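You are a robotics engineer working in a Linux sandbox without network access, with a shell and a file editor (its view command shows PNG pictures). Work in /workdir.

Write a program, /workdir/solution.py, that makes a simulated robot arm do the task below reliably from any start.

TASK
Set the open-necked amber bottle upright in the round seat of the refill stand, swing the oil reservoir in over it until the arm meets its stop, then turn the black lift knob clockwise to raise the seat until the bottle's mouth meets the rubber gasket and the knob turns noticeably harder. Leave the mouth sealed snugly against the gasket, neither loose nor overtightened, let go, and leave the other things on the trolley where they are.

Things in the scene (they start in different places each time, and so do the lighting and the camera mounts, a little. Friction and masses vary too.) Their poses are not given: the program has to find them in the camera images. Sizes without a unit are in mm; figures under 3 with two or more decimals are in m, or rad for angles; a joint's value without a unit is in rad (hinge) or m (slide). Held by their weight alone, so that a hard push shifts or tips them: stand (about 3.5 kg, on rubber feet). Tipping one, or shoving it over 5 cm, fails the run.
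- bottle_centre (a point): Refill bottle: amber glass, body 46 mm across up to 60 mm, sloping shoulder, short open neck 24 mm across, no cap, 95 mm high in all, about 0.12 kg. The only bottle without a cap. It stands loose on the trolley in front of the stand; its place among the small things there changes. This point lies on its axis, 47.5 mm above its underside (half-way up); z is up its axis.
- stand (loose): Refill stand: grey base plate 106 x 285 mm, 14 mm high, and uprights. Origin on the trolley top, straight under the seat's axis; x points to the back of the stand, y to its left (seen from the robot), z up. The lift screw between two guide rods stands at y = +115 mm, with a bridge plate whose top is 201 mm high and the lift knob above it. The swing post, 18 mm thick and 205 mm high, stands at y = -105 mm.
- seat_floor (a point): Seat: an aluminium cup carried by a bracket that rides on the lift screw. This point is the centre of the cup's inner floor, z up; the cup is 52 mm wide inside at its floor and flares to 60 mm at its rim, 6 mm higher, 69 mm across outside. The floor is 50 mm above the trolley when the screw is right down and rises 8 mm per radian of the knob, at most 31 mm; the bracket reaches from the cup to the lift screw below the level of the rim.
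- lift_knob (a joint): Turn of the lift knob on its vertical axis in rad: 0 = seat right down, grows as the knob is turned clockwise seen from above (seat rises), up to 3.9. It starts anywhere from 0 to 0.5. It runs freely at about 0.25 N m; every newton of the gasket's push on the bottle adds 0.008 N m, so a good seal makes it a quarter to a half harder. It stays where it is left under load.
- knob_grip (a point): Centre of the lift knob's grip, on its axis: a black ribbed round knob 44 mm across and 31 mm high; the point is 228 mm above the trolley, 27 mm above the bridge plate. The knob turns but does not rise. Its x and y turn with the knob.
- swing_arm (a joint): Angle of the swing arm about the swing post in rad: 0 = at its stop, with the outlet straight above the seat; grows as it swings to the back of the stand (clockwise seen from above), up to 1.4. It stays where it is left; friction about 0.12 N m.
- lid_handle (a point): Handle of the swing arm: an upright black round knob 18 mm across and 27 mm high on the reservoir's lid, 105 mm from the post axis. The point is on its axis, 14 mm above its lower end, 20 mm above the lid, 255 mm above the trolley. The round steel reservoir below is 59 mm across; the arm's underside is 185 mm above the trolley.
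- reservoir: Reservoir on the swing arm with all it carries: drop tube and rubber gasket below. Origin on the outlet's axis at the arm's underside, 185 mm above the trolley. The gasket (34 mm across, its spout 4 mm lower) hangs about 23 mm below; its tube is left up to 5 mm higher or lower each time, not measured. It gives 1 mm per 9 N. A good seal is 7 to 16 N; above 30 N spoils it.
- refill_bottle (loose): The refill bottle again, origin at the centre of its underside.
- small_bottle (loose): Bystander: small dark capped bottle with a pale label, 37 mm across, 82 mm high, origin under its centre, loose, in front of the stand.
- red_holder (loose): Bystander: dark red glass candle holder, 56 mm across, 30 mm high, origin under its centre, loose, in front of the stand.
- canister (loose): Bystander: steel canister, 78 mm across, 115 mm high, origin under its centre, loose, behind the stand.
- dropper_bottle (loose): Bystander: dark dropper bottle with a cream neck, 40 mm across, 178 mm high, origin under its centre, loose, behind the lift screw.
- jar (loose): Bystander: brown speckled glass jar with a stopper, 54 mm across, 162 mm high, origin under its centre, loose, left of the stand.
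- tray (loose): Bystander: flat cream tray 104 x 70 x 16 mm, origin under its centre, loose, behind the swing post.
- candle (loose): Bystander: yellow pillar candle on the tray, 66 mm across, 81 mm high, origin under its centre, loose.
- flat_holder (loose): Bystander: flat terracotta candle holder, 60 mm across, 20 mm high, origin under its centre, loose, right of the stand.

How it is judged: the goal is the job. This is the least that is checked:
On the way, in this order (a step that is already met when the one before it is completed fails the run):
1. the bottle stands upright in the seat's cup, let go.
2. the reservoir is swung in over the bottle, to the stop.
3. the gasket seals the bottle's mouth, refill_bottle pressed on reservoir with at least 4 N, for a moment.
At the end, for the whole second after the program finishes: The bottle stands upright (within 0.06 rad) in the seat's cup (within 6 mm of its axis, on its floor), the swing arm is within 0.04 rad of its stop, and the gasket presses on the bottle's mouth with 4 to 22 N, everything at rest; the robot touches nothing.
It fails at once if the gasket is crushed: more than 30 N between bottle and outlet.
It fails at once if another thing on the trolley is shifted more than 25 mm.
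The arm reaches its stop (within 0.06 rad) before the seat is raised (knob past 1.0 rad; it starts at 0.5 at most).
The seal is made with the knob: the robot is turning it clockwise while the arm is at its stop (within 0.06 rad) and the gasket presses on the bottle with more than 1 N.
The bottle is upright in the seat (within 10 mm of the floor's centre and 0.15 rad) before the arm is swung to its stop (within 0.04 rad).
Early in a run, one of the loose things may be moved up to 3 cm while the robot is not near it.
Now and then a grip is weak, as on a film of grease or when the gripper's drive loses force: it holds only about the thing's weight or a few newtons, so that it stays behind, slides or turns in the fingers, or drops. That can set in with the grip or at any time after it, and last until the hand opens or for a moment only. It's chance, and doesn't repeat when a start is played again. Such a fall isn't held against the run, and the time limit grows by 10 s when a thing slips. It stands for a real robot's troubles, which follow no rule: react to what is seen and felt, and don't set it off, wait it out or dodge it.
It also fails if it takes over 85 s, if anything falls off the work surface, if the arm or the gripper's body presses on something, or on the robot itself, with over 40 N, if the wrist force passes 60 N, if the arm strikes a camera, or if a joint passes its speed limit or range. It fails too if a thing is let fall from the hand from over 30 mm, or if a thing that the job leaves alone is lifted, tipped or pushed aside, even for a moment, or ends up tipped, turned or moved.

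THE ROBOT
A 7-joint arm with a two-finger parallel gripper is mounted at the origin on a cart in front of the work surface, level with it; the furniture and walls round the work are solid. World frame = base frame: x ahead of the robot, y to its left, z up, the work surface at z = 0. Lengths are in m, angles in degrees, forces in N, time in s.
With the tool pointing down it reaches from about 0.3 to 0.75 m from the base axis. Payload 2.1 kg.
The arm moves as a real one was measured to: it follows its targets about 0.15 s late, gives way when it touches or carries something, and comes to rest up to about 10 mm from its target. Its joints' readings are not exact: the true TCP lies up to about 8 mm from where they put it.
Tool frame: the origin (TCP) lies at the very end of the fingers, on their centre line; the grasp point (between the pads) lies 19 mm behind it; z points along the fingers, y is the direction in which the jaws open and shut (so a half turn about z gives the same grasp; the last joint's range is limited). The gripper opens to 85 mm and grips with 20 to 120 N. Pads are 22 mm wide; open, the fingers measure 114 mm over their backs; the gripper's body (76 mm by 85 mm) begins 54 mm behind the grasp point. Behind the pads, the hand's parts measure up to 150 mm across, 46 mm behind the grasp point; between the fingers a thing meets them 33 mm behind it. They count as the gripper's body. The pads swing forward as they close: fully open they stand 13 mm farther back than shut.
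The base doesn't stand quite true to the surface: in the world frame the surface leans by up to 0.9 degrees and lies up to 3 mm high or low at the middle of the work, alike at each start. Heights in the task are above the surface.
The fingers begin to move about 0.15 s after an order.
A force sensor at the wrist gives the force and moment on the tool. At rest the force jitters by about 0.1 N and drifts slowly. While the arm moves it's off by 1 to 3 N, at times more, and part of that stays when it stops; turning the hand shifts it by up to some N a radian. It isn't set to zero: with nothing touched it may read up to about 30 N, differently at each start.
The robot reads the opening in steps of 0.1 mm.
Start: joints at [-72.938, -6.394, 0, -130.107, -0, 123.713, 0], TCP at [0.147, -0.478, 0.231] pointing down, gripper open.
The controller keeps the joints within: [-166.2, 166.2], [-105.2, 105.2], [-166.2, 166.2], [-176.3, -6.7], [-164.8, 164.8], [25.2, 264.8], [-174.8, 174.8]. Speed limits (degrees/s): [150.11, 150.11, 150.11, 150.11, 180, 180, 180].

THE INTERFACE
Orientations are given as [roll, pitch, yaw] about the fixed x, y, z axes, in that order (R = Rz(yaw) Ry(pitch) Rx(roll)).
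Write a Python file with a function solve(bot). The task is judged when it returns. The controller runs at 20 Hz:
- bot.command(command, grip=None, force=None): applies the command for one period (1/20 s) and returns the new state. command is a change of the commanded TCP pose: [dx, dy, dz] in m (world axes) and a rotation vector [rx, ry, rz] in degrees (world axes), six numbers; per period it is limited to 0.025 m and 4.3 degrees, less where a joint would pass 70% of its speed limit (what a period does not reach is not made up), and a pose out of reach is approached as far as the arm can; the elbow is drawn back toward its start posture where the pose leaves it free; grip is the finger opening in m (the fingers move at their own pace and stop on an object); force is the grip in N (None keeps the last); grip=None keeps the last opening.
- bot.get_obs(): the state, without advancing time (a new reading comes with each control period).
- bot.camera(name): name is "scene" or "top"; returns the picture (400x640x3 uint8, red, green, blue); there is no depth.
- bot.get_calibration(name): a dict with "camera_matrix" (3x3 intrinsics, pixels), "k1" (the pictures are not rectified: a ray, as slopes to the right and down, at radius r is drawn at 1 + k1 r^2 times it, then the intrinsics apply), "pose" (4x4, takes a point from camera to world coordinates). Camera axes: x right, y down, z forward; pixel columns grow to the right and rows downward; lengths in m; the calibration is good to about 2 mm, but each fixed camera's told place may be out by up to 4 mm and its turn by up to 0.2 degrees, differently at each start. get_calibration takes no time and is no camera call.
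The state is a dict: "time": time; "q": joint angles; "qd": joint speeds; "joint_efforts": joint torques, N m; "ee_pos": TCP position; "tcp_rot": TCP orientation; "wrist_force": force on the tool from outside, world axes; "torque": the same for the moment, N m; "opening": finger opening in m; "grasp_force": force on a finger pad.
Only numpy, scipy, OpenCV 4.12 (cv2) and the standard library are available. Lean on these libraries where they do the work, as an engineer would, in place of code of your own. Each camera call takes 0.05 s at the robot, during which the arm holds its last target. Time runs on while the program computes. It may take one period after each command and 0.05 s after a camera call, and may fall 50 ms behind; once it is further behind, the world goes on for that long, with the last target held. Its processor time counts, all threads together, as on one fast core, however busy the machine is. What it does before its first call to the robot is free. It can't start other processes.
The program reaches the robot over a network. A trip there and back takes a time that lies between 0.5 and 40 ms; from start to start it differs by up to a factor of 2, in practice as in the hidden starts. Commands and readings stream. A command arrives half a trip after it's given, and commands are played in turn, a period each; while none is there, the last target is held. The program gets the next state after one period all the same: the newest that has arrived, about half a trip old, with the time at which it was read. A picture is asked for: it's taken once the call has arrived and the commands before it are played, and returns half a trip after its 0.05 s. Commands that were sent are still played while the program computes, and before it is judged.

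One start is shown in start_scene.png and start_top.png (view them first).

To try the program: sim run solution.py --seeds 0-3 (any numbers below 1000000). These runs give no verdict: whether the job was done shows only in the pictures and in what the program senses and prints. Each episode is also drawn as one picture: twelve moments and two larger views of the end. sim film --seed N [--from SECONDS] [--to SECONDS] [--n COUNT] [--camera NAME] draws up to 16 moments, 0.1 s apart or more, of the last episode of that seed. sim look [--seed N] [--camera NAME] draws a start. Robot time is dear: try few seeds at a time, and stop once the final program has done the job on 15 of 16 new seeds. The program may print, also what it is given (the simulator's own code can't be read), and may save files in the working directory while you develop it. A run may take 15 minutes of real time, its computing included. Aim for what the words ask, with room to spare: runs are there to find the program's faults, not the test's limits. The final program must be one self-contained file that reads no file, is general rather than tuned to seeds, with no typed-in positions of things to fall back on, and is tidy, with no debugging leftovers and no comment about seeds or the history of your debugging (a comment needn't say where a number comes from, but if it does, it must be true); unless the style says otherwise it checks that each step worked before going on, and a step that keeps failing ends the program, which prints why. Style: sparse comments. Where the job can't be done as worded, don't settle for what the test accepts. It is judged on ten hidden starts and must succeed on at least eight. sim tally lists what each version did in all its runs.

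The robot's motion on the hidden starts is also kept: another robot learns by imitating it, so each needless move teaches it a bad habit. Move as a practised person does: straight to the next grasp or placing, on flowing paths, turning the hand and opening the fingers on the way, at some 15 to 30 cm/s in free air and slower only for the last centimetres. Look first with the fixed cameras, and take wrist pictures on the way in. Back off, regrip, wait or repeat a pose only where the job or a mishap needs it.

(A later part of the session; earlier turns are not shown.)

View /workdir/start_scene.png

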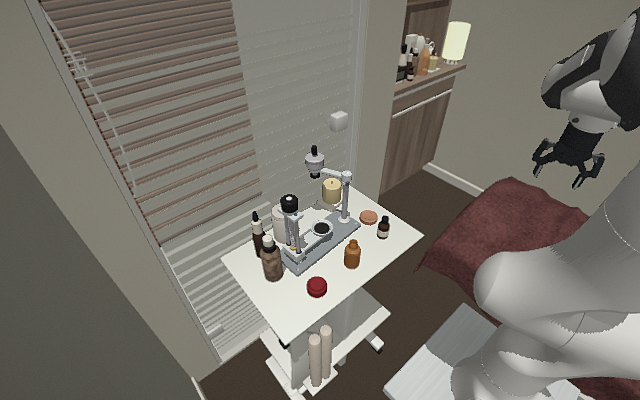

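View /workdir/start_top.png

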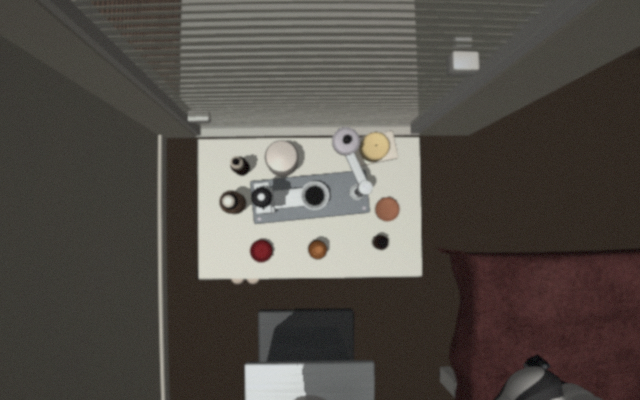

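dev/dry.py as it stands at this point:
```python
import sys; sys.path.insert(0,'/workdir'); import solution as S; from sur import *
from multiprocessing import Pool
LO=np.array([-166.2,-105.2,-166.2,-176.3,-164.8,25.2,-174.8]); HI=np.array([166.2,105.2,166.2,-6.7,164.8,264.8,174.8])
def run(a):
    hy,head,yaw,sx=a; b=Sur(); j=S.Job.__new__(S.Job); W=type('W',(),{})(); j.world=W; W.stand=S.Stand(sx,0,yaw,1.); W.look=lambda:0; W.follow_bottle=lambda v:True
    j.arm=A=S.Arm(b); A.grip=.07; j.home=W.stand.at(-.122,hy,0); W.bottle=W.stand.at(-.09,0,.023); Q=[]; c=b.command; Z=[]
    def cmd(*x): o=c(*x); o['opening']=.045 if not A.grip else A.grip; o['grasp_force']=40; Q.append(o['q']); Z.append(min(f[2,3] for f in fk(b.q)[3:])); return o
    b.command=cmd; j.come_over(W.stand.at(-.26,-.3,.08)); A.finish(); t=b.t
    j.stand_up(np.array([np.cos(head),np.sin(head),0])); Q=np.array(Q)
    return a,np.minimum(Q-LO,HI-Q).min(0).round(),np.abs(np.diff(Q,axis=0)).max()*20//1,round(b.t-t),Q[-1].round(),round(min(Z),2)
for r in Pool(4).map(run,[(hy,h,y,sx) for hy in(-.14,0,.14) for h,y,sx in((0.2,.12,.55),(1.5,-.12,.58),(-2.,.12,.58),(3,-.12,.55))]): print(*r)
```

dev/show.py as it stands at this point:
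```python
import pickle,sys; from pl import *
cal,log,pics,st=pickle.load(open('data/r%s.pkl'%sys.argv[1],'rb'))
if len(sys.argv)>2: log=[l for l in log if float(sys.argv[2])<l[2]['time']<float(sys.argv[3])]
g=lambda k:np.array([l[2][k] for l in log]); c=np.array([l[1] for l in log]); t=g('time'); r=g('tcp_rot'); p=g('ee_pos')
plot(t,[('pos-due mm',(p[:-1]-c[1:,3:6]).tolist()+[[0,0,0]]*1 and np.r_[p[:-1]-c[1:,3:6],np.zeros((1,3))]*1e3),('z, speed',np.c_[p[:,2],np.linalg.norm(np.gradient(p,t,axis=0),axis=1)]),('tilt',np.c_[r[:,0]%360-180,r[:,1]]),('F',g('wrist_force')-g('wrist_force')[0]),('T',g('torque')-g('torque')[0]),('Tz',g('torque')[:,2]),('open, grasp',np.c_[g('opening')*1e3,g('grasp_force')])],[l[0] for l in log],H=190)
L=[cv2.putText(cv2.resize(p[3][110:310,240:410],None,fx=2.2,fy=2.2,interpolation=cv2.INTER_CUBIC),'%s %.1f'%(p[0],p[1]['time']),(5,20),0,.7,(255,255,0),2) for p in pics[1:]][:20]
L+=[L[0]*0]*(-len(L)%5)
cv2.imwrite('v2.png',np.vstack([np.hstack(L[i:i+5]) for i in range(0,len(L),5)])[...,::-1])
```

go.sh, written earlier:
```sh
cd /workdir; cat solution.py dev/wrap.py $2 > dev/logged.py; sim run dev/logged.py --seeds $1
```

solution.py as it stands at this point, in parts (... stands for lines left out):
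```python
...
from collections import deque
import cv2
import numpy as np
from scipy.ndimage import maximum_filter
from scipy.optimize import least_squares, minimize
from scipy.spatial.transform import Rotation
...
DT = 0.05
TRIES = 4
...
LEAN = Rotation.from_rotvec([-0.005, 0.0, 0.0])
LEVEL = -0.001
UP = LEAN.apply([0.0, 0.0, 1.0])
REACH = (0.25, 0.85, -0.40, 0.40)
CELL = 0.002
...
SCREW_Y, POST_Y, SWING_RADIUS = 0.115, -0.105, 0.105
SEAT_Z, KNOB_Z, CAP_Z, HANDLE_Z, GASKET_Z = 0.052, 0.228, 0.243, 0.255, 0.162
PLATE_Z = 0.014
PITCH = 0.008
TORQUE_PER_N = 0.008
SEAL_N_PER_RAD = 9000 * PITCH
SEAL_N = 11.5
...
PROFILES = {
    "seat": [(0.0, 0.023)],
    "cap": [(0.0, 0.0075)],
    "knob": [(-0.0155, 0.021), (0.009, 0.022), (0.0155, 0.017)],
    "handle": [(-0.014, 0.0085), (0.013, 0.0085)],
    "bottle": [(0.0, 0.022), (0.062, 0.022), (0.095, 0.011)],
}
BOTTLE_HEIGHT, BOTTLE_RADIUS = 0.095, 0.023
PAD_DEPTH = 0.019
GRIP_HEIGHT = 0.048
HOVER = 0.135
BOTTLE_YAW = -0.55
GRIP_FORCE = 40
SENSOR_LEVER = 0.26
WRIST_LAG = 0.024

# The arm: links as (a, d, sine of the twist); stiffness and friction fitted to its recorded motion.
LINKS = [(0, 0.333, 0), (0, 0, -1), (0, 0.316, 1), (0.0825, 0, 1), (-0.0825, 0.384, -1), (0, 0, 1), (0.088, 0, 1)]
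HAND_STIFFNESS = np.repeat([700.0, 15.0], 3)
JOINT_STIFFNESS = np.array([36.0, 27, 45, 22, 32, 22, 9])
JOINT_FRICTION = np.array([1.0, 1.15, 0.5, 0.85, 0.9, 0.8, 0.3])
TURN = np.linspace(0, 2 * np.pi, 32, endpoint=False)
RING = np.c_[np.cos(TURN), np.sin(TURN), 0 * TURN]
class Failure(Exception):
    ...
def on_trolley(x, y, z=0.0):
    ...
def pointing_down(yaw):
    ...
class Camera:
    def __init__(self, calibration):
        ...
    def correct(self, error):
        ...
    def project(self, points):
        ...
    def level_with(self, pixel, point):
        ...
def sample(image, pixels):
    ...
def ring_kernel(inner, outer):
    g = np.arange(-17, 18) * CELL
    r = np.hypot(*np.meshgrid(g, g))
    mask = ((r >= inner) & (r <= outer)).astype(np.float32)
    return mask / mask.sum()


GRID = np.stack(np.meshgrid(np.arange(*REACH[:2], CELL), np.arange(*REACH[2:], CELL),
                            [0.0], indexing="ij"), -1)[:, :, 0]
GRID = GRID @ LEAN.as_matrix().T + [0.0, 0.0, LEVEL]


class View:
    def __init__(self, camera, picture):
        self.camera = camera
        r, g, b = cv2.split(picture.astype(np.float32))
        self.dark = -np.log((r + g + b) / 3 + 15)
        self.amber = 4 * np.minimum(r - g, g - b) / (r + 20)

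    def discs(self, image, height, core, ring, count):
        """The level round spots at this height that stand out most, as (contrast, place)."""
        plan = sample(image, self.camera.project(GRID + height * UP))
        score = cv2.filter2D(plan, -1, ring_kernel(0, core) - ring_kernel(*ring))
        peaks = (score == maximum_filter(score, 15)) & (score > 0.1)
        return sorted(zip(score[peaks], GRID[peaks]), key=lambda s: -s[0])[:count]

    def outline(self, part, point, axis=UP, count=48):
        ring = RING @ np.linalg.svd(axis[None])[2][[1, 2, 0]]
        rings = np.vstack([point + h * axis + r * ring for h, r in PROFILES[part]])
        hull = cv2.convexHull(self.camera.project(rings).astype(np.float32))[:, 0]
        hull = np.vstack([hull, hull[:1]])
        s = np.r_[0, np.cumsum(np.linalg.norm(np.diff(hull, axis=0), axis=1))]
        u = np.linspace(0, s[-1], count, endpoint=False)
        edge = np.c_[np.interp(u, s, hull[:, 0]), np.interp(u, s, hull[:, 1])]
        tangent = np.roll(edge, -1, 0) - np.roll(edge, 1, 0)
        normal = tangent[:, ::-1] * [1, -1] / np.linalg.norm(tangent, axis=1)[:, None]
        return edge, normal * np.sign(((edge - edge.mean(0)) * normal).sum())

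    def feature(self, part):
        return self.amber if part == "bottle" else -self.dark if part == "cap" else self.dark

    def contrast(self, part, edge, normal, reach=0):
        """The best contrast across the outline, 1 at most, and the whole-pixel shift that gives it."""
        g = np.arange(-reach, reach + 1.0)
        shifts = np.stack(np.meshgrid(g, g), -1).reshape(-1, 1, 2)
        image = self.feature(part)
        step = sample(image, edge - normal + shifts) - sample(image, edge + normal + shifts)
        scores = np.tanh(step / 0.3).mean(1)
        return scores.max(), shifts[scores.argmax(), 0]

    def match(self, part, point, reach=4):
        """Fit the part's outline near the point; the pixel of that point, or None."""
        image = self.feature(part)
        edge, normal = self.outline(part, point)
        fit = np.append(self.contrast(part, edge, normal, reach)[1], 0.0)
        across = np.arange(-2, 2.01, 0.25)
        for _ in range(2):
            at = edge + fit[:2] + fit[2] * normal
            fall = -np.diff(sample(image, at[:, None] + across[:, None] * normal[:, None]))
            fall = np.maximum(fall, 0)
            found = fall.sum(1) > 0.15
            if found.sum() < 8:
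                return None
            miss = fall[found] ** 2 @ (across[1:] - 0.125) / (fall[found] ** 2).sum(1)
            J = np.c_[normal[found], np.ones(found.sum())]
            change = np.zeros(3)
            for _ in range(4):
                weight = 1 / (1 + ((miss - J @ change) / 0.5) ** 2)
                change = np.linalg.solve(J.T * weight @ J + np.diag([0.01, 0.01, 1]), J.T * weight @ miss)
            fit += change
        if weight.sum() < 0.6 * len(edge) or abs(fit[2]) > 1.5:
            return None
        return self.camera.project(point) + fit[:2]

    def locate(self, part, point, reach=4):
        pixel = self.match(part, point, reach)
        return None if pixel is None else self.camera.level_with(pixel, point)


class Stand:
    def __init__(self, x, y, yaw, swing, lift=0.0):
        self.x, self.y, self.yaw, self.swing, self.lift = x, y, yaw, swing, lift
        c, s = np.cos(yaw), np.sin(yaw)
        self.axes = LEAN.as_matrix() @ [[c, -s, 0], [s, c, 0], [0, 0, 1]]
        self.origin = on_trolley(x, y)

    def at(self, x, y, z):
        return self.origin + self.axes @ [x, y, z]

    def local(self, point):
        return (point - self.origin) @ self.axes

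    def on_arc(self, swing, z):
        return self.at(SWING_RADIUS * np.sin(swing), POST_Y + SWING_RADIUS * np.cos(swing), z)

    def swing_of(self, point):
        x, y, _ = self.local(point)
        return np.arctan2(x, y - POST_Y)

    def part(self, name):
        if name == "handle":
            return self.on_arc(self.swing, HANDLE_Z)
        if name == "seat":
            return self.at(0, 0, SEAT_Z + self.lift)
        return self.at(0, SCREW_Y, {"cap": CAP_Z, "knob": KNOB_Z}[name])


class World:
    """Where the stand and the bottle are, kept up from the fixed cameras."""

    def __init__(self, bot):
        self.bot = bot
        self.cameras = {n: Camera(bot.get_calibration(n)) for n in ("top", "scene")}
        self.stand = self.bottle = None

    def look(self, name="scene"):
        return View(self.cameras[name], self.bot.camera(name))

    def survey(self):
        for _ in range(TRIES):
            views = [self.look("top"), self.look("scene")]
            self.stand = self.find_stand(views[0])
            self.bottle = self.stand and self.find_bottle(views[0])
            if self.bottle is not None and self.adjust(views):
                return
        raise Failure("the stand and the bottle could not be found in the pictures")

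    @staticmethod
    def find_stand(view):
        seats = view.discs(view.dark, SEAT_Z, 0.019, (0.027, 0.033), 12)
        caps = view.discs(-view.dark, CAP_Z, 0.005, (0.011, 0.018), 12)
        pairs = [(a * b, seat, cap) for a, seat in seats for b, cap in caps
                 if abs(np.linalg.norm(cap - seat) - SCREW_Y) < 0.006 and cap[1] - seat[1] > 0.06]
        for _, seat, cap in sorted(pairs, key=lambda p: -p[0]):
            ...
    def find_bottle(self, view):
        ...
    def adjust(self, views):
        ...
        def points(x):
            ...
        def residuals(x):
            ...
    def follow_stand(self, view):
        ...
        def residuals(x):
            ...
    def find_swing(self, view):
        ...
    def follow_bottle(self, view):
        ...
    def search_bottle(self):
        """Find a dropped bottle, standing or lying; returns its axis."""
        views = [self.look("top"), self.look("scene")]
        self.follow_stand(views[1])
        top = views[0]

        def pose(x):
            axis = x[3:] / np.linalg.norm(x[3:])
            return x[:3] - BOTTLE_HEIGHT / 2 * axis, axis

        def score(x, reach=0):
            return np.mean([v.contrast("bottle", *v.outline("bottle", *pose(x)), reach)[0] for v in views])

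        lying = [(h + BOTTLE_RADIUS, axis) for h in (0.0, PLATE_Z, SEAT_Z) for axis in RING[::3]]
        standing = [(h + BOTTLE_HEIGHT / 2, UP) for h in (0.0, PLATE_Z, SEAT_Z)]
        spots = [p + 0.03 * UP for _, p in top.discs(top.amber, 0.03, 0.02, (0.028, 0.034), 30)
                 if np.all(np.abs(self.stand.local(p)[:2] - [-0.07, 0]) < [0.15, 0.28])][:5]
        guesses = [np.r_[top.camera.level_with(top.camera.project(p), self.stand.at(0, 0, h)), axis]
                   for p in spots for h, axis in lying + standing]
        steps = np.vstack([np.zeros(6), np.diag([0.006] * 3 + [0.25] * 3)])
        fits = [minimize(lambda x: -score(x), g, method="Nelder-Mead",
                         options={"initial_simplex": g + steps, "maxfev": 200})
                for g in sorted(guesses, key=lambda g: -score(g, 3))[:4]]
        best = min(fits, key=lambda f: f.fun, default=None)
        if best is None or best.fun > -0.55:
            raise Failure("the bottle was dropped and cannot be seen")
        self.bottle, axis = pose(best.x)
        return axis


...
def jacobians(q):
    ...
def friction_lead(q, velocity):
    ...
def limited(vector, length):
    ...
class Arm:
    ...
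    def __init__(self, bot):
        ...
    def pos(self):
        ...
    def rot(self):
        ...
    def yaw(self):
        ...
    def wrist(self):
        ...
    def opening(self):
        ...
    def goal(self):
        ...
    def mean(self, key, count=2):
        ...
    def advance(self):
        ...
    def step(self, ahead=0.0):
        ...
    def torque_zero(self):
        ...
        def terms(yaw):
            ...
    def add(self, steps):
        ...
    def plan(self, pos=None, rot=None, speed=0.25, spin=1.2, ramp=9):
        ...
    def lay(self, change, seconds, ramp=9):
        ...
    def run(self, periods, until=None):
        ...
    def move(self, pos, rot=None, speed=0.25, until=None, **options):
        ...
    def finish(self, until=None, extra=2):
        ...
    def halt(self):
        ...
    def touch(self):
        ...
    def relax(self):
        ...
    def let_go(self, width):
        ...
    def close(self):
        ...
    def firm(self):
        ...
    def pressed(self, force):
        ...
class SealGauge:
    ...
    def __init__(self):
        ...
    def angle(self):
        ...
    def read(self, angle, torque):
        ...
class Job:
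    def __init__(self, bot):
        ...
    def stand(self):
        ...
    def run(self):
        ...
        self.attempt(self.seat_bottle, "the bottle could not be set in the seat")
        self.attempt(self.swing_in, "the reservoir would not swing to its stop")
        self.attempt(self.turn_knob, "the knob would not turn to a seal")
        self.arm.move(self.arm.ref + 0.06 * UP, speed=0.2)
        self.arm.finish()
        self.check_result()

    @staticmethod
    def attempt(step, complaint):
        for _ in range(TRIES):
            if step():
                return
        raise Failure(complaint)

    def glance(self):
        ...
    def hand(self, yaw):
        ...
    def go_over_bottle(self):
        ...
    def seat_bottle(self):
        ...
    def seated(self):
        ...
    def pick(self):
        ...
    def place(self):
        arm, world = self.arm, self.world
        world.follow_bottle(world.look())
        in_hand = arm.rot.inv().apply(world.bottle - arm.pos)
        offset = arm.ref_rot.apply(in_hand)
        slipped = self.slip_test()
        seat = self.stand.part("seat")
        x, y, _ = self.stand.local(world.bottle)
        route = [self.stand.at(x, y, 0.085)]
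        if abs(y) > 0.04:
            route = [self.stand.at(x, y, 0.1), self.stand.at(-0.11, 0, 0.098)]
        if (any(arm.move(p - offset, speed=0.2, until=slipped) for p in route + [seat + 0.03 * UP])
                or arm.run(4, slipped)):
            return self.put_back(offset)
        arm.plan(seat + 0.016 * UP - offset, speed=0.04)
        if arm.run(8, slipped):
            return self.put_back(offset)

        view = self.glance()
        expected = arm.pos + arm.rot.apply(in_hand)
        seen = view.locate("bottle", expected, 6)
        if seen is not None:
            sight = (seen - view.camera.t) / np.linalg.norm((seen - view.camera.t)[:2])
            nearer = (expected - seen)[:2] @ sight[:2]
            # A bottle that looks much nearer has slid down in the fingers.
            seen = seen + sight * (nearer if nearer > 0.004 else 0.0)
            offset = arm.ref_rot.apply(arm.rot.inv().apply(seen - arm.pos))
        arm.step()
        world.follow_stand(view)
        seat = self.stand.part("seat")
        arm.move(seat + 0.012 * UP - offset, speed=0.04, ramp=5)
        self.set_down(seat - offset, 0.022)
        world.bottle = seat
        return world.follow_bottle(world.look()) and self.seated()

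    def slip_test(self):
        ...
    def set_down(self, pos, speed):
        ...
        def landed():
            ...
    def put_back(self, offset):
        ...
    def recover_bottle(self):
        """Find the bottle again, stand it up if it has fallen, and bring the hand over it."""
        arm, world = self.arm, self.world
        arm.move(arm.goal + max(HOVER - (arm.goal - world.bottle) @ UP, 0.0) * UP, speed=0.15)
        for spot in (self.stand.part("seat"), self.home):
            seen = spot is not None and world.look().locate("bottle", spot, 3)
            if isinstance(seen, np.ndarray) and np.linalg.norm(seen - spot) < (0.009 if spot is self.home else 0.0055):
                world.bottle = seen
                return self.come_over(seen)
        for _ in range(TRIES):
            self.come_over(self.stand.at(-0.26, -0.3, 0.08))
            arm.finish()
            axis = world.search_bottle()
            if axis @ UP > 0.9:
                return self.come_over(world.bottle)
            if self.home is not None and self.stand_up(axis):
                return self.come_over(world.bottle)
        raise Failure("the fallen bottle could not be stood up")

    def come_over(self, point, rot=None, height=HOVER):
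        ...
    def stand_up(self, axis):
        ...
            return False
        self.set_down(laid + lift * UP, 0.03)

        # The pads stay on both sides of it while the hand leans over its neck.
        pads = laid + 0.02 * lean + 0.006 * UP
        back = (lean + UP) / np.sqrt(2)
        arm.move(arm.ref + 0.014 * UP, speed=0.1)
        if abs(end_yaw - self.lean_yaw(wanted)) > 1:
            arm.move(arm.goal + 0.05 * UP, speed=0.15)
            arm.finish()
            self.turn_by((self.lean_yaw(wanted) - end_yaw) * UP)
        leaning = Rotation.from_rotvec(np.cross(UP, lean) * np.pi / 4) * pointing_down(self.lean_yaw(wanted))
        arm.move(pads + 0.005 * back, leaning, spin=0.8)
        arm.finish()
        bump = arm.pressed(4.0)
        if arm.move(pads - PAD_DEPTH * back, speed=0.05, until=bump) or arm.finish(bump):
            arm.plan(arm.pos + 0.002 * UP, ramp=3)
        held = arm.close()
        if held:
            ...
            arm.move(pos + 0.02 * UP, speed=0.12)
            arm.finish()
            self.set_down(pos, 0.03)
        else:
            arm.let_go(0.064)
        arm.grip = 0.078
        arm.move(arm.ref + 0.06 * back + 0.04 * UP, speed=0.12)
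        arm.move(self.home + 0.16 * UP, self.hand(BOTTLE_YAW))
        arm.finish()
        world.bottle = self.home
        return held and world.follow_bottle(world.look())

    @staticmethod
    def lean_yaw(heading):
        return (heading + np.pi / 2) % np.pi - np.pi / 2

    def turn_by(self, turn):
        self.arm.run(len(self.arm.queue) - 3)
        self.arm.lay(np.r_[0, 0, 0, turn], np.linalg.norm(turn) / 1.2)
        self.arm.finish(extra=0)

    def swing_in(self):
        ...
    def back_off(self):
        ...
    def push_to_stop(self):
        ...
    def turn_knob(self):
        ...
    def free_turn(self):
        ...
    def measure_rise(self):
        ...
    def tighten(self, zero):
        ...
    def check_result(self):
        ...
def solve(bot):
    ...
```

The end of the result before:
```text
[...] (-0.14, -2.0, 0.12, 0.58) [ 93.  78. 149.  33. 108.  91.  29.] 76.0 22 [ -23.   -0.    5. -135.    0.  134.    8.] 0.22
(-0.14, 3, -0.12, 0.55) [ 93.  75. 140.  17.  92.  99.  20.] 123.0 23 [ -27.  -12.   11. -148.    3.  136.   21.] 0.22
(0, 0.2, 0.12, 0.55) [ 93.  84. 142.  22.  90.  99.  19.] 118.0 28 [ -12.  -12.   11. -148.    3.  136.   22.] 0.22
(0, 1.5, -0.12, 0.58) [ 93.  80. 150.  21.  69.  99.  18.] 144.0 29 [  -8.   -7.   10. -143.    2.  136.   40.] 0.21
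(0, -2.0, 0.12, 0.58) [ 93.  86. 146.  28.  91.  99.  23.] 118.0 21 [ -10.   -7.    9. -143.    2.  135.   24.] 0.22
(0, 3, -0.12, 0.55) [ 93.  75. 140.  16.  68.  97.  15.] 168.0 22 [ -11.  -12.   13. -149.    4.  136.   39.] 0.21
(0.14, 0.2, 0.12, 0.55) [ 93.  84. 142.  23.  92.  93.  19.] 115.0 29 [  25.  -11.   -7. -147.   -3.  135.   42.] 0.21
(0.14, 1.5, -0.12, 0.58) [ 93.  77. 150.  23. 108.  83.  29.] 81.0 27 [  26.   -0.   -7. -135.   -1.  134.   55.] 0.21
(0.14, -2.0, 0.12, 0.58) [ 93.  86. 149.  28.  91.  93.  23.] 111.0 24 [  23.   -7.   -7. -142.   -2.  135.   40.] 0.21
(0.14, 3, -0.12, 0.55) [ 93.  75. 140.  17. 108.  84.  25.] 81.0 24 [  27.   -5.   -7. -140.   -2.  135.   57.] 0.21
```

```bash
cd /workdir; python3 - <<'E'
s=open('solution.py').read()
def rep(a,b):
    global s
    assert s.count(a)==1,(s.count(a),a); s=s.replace(a,b)
def between(a,b,new):
    global s
    i=s.index(a); j=s.index(b,i); s=s[:i]+new+s[j:]
between("        if abs(end_yaw - self.lean_yaw","        leaning =","")
rep("pointing_down(self.lean_yaw(wanted))","pointing_down(end_yaw)")
between("    @staticmethod\n    def lean_yaw","    def turn_by","")
rep("leaning, spin=0.8)","leaning, spin=0.55)")
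rep("arm.move(self.home + 0.16 * UP, self.hand(BOTTLE_YAW))","arm.move(self.home + 0.16 * UP, self.hand(BOTTLE_YAW), spin=0.8)")
open('solution.py','w').write(s)
E
OMP_NUM_THREADS=1 python3 dev/dry.py
cat > dev/f_drop.py <<'E'
def _fault(s,t,g):
    a=s.job.arm
    if not hasattr(s,'n') and t=='place' and s.job.stand.local(a.pos)[0]>-.085: s.n=6
    if getattr(s,'n',0)>0: s.n-=1; return .06
    return g
E
bash dev/go.sh 5-6; bash dev/go.sh 7-8 dev/f_drop.py
```

```text
(-0.14, 0.2, 0.12, 0.55) [ 93.  80. 142.  28. 110.  92.  26.] 82.0 26 [ -34.   -5.   15. -141.    2.  136.    3.] 0.22
(-0.14, 1.5, -0.12, 0.58) [ 93.  80. 144.  21.  91.  99.  24.] 90.0 27 [ -39.   -8.   23. -143.    4.  137.   18.] 0.22
(-0.14, -2.0, 0.12, 0.58) [ 93.  78. 149.  33. 108.  91.  29.] 68.0 23 [ -23.   -0.    5. -135.    0.  134.    8.] 0.22
(-0.14, 3, -0.12, 0.55) [ 93.  75. 140.  17.  92.  99.  20.] 90.0 24 [ -27.  -12.   10. -148.    3.  136.   21.] 0.22
(0, 0.2, 0.12, 0.55) [ 93.  84. 137.  16.  90.  99.  21.] 95.0 26 [ -31.  -14.   29. -149.    9.  137.   14.] 0.22
(0, 1.5, -0.12, 0.58) [ 93.  80. 136.  17.  69.  97.  21.] 106.0 26 [ -27.   -8.   29. -143.    5.  137.   35.] 0.21
(0, -2.0, 0.12, 0.58) [ 93.  86. 147.  28.  91.  99.  23.] 84.0 23 [ -10.   -7.    8. -143.    1.  135.   23.] 0.21
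(0, 3, -0.12, 0.55) [ 93.  75. 140.  16.  68.  96.  15.] 120.0 23 [ -10.  -12.   12. -149.    4.  137.   39.] 0.21
(0.14, 0.2, 0.12, 0.55) [ 93.  84. 142.  22.  92.  99.  21.] 89.0 25 [  37.  -13.  -20. -149.   -8.  136.   48.] 0.21
(0.14, 1.5, -0.12, 0.58) [ 93.  77. 150.  23. 110.  92.  29.] 82.0 23 [  25.   -1.   -6. -136.   -1.  135.   58.] 0.21
(0.14, -2.0, 0.12, 0.58) [ 93.  86. 149.  28.  91.  93.  22.] 80.0 26 [  22.   -7.   -6. -142.   -2.  135.   41.] 0.21
(0.14, 3, -0.12, 0.55) [ 93.  75. 140.  17. 108.  84.  25.] 68.0 25 [  26.   -5.   -6. -140.   -1.  135.   57.] 0.21
seed 5: ran (21.08 s, 0.16 s of it while the program computed)
  peaks (forces smoothed over 0.04 s; joint_speed as a share of its limit): {'wrist_N': 8.2, 'joint_speed': 0.41}
  printed:
    id 20539 2.8 bottle [-0.5 -0.7]; 4.6 bottle [ 1. -3.]; 6.4 bottle [-2.6  3.7]; 7.9 bottle [0.8 0.1]
       turned 1.62 push 10.7 mouth(vision) 160.4 mouth(turn) 160.2 gasket 159.1 swing -0.002
seed 6: ran (22.52 s, 0.19 s of it while the program computed)
  peaks (forces smoothed over 0.04 s; joint_speed as a share of its limit): {'wrist_N': 7.74, 'joint_speed': 0.4}
  printed:
    id 33832 2.6 bottle [-0.1 -0. ]; 4.5 bottle [-1.2 -1. ]; 6.3 bottle [1.  1.2]; 7.7 bottle [ 3.7 -1.7]
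       turned 2.28 push 11.6 mouth(vision) 165.8 mouth(turn) 165.8 gasket 167.6 swing -0.003
seed 5 drawn, picture: /workdir/pics/film_21_5.png
seed 6 drawn, picture: /workdir/pics/film_21_6.png
2 run
seed 7: ran (14.14 s, 0.81 s of it while the program computed)
  peaks (forces smoothed over 0.04 s; joint_speed as a share of its limit): {'wrist_N': 8.42, 'joint_speed': 0.26}
  printed:
    Stopped: the bottle was dropped and cannot be seen
    id 27067 3.4 bottle [-0.1 -0.4]; 5.1 bottle [-0.6 -3. ]; 9.4 bottle None; 9.5 bottle None
       no seal data index -1 is out of bounds for axis 0 with size 0
seed 8: ran (13.3 s, 1.18 s of it while the program computed)
  peaks (forces smoothed over 0.04 s; joint_speed as a share of its limit): {'wrist_N': 8.65, 'joint_speed': 0.25}
  printed:
    Stopped: the bottle was dropped and cannot be seen
    id 01013 2.7 bottle [-0.2 -0.5]; 4.5 bottle [-0.9 -2.8]; 8.2 bottle None; 8.3 bottle None
       no seal data index -1 is out of bounds for axis 0 with size 0
seed 7 drawn, picture: /workdir/pics/film_23_7.png
seed 8 drawn, picture: /workdir/pics/film_23_8.png
2 run
```

```bash
cd /workdir; python3 dev/show.py 27067; cp v2.png v3.png; python3 dev/show.py 01013; python3 -c "
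import cv2,numpy as np
cv2.imwrite('v2.png',np.vstack([cv2.imread('v3.png'),cv2.imread('v2.png')]))"
```

View /workdir/v2.png

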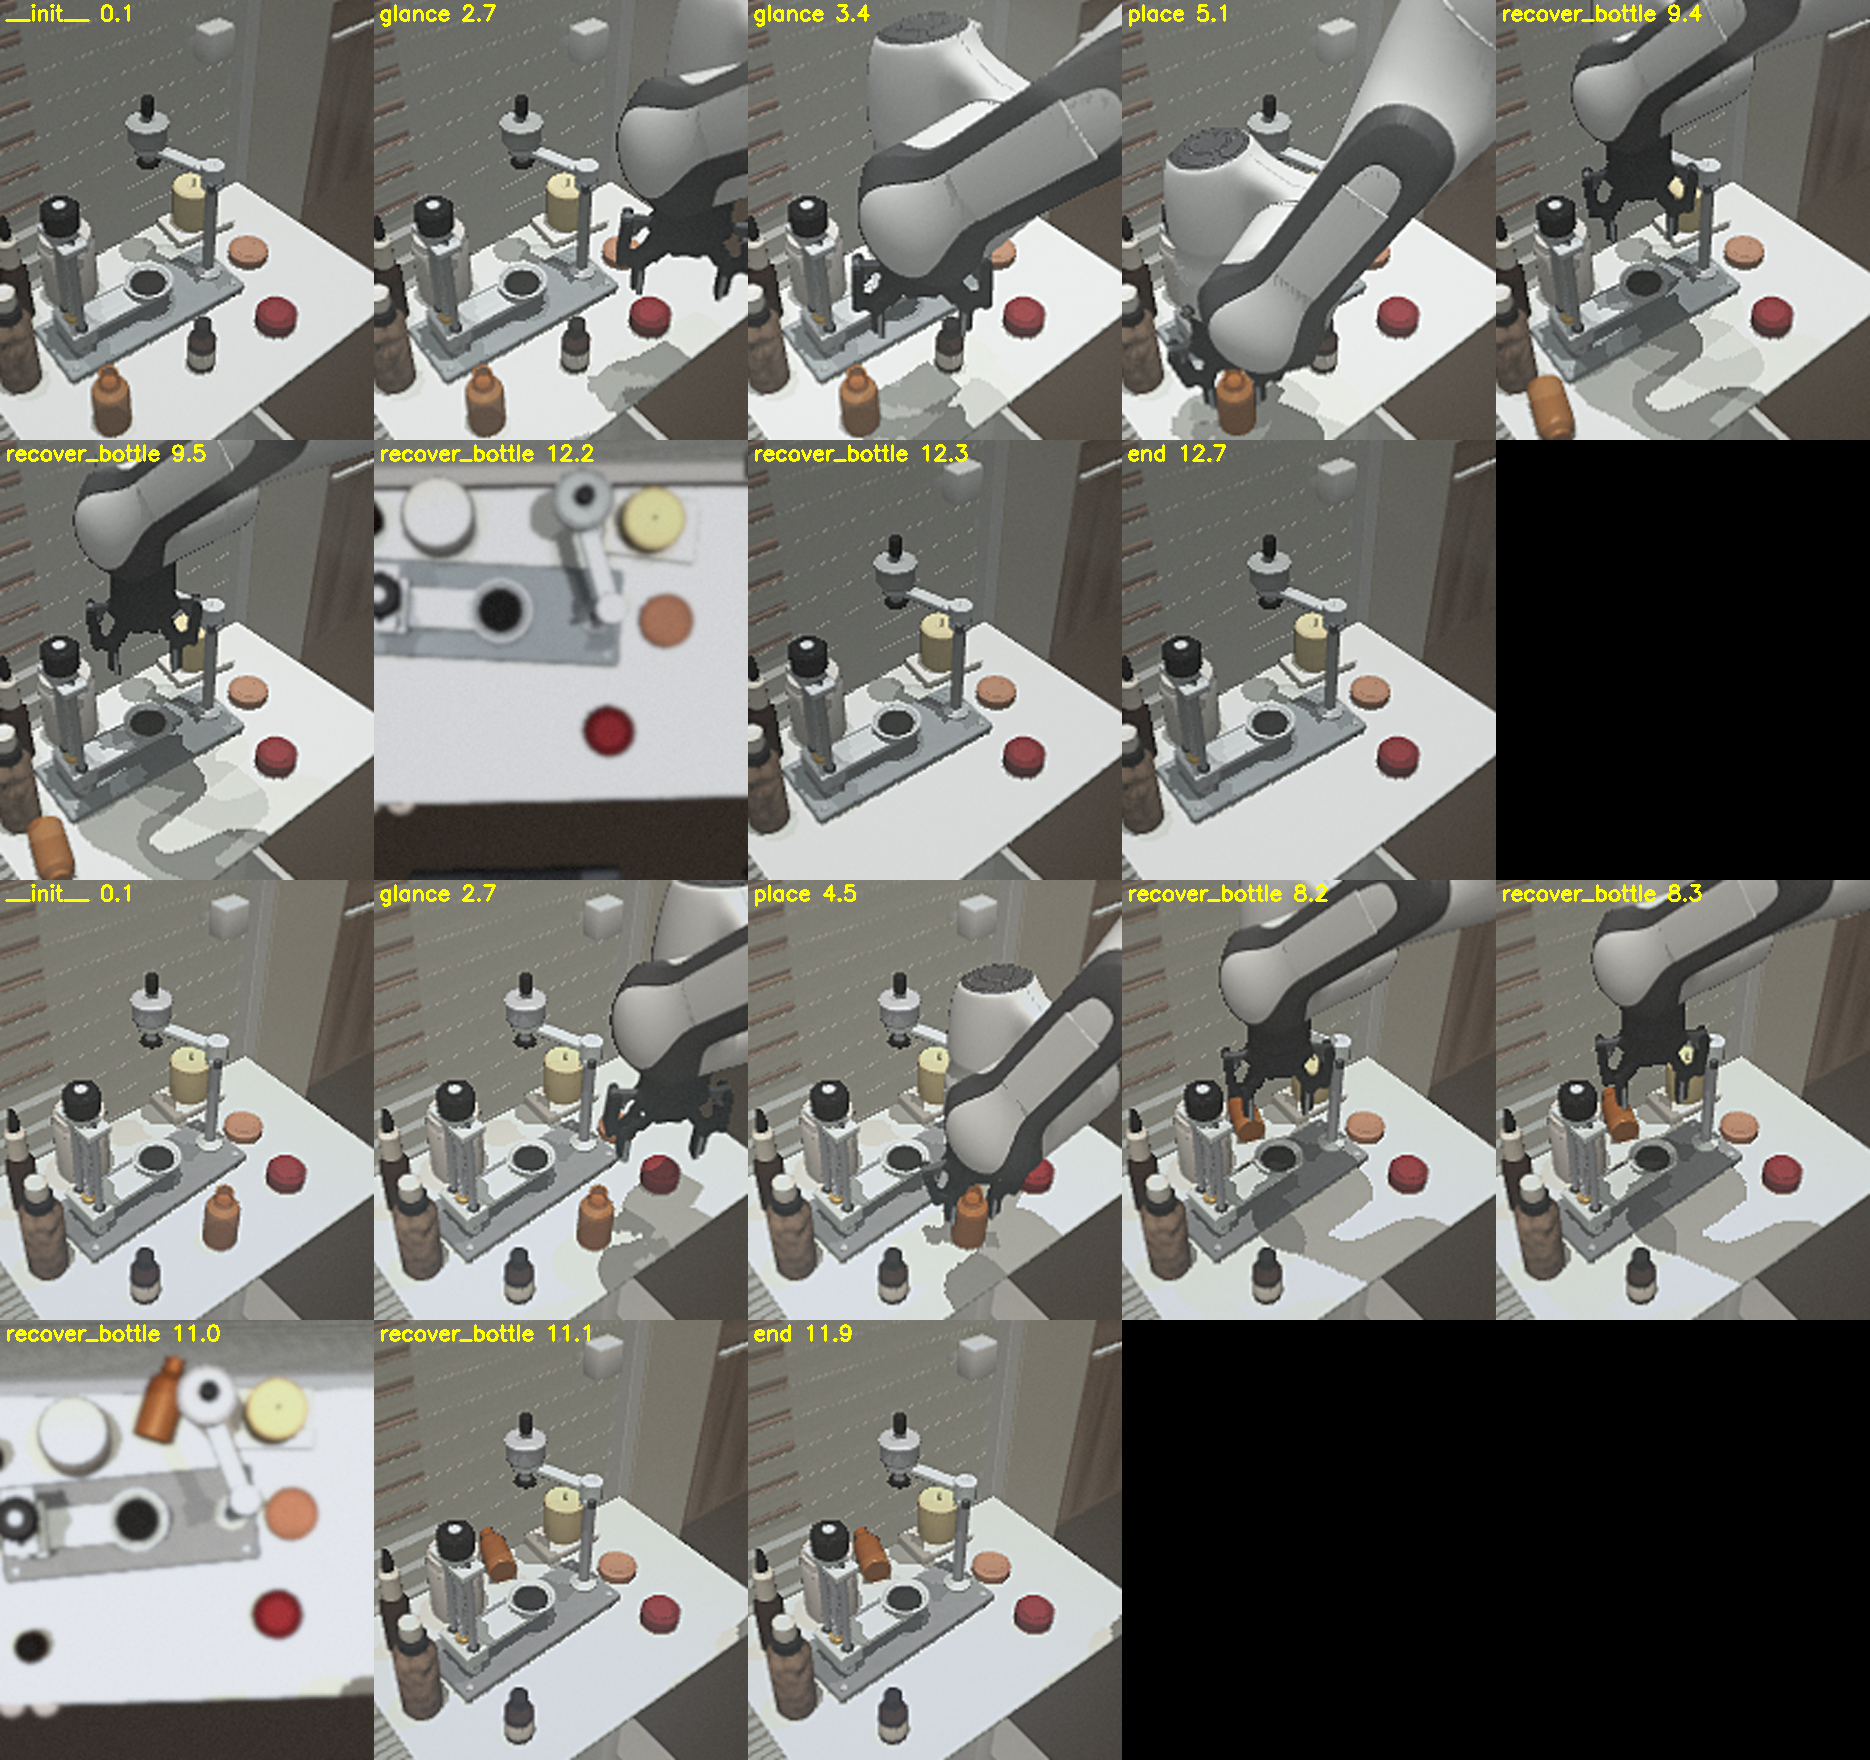

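```bash
cd /workdir; python3 - <<'E'
s=open('solution.py').read()
def rep(a,b):
    global s
    assert s.count(a)==1,(s.count(a),a); s=s.replace(a,b)
rep("if np.all(np.abs(self.stand.local(p)[:2] - [-0.07, 0]) < [0.15, 0.28])][:5]","if np.all(np.abs(self.stand.local(p)[:2] - [-0.04, 0]) < [0.18, 0.28])][:6]")
rep('''            if axis @ UP > 0.9:
''','''            if not self.stand.clear_above(world.bottle + 0.04 * axis):
                raise Failure("the bottle fell where the hand cannot get at it")
            if axis @ UP > 0.9:
''')
rep('''    def part(self, name):''','''    def clear_above(self, point):
        """Whether the hand can come down on the point without meeting the uprights."""
        x, y, _ = self.local(point)
        return x < 0.02 and min(np.hypot(x, y - SCREW_Y) - 0.02, np.hypot(x, y - POST_Y)) > 0.06

    def part(self, name):''')
rep("in_hand = arm.rot.inv().apply(world.bottle - arm.pos)","in_hand = arm.rot.inv().apply(world.bottle - SAG * UP - arm.pos)")
rep("GRIP_FORCE = 40\n","GRIP_FORCE = 40\nSAG = 0.002\n")
open('solution.py','w').write(s)
E
cat > dev/f_tip.py <<'E'
_place=Job.place
def _p(self):
    if hasattr(self,'tipped'): return _place(self)
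    self.tipped=1; a=self.arm; a.move(a.ref+.025*UP,speed=.1)
    r=Rotation.from_rotvec(a.ref_rot.apply([0,1,0])*.8); b=self.world.bottle
    a.move(b+r.apply(.048*UP)+.03*UP,r*a.ref_rot,spin=.7); a.finish(); self.set_down(a.ref-.008*UP,.02); a.run(10)
    a.move(a.ref+r.apply(.06*UP)+.04*UP); a.move(b+.15*UP,self.hand(BOTTLE_YAW),spin=.7); a.finish(); return False
Job.place=_p
E
bash dev/go.sh 9 dev/f_tip.py; bash dev/go.sh 100-107 | grep -v -e drawn -e printed
```

```text
seed 9: ran (33.02 s, 1.12 s of it while the program computed)
  peaks (forces smoothed over 0.04 s; joint_speed as a share of its limit): {'wrist_N': 16.93, 'joint_speed': 0.71}
  printed:
    Stopped: the knob would not turn to a seal
    id 38660 2.4 bottle [0.2 0.6]; 2.4 handle [ 1.4 -1.5]; 10.2 bottle None; 10.2 bottle [13.7 -9.9]; 12.2 handle [ 1.2 -1.3]; 14.1 bottle [-0.6  4.4]; 14.1 handle [ 1.3 -1.2]; 14.5 bottle [-0.  0.]; 14.5 handle [ 1.3 -1.4]; 16.3 bottle [3.  2.2]; 18.8 bottle [ 1.  -2.1]; 20.1 bottle [ 0.9 -1.2]; 26.7 handle [ 1.9 -0.5]
       no seal data index -1 is out of bounds for axis 0 with size 0
seed 9 drawn, picture: /workdir/pics/film_24_9.png
1 run
seed 100: ran (29.97 s, 0.15 s of it while the program computed)
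  peaks (forces smoothed over 0.04 s; joint_speed as a share of its limit): {'wrist_N': 9.21, 'joint_speed': 0.43}
    id 27395 2.7 bottle [-0.1 -0.3]; 4.5 bottle [-2.3 -5.1]; 9.2 bottle None; 9.3 bottle [-2.  -4.1]; 9.5 bottle [ 0.2 -0.2]; 11.3 bottle [-1.9 -5. ]; 13.1 bottle [1.5 0.6]; 14.7 bottle [0.6 1.1]; 21.1 handle [ 1.3 -0.9]
       turned 2.56 push 11.1 mouth(vision) 167.3 mouth(turn) 166.8 gasket nan swing 0.014
seed 101: ran (22.4 s, 0.19 s of it while the program computed)
  peaks (forces smoothed over 0.04 s; joint_speed as a share of its limit): {'wrist_N': 7.56, 'joint_speed': 0.42}
    id 76664 3.1 bottle [-0.1 -0.7]; 4.8 bottle [ 1.6 -1.2]; 7.3 bottle [-0.6  1.6]; 8.8 bottle [1.7 1.6]
       turned 1.88 push 10.9 mouth(vision) 160.9 mouth(turn) 161.1 gasket 158.8 swing 0.003
seed 102: ran (21.02 s, 0.25 s of it while the program computed)
  peaks (forces smoothed over 0.04 s; joint_speed as a share of its limit): {'wrist_N': 8.76, 'joint_speed': 0.42}
    id 22775 2.7 bottle [ 0.7 -0.1]; 4.5 bottle [-0.1 -1.4]; 6.3 bottle [0.5 0.5]; 7.9 bottle [1.4 0.4]
       turned 1.90 push 10.7 mouth(vision) 160.3 mouth(turn) 160.5 gasket 157.8 swing 0.002
seed 103: ran (25.78 s, 0.26 s of it while the program computed)
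  peaks (forces smoothed over 0.04 s; joint_speed as a share of its limit): {'wrist_N': 8.0, 'joint_speed': 0.41}
    id 38657 2.2 bottle [ 0.6 -0.2]; 4.1 bottle None; 6.6 bottle None; 6.7 bottle [-0.2 -2.9]; 6.9 bottle [0. 0.]; 8.7 bottle None; 11.4 bottle [ 0.2 -2.2]; 12.9 bottle [1.2 0.3]
       turned 1.77 push 10.9 mouth(vision) 159.2 mouth(turn) 160.3 gasket 158.8 swing 0.004
seed 104: ran (22.94 s, 0.25 s of it while the program computed)
  peaks (forces smoothed over 0.04 s; joint_speed as a share of its limit): {'wrist_N': 8.02, 'joint_speed': 0.43}
    id 40347 2.7 bottle [ 0.4 -0.8]; 4.6 bottle [-1.3 -3.3]; 6.4 bottle [0.6 0.7]; 7.9 bottle [ 1.3 -0.7]
       turned 2.53 push 10.7 mouth(vision) 166.1 mouth(turn) 166.8 gasket 162.5 swing 0.003
seed 105: ran (24.47 s, 0.18 s of it while the program computed)
  peaks (forces smoothed over 0.04 s; joint_speed as a share of its limit): {'wrist_N': 7.56, 'joint_speed': 0.41}
    id 95486 3.2 bottle [-0.3 -0.3]; 3.2 handle [2.2 0.1]; 5.0 bottle [ 0.1 -1.5]; 7.5 bottle [1.1 0.5]; 9.1 bottle [1.9 0.5]; 15.5 handle [-1.4  0.8]
       turned 2.62 push 10.9 mouth(vision) 167.1 mouth(turn) 167.0 gasket nan swing -0.013
seed 106: ran (20.12 s, 0.07 s of it while the program computed)
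  peaks (forces smoothed over 0.04 s; joint_speed as a share of its limit): {'wrist_N': 8.63, 'joint_speed': 0.41}
    id 51382 2.4 bottle [-0.  -0.3]; 4.2 bottle [-1.8 -4.1]; 7.6 bottle [ 2.  -0.3]
       turned 1.50 push 10.7 mouth(vision) 158.4 mouth(turn) 159.1 gasket 158.2 swing -0.000
seed 107: ran (22.15 s, 0.07 s of it while the program computed)
  peaks (forces smoothed over 0.04 s; joint_speed as a share of its limit): {'wrist_N': 7.04, 'joint_speed': 0.41}
    id 32980 2.1 bottle [0.6 0. ]; 3.9 bottle [-1.8 -2.4]; 6.6 bottle [ 2.2 -1.6]; 8.1 bottle [ 0.3 -0.3]
       turned 2.13 push 10.8 mouth(vision) 163.3 mouth(turn) 163.3 gasket 161.5 swing 0.005
8 run
```

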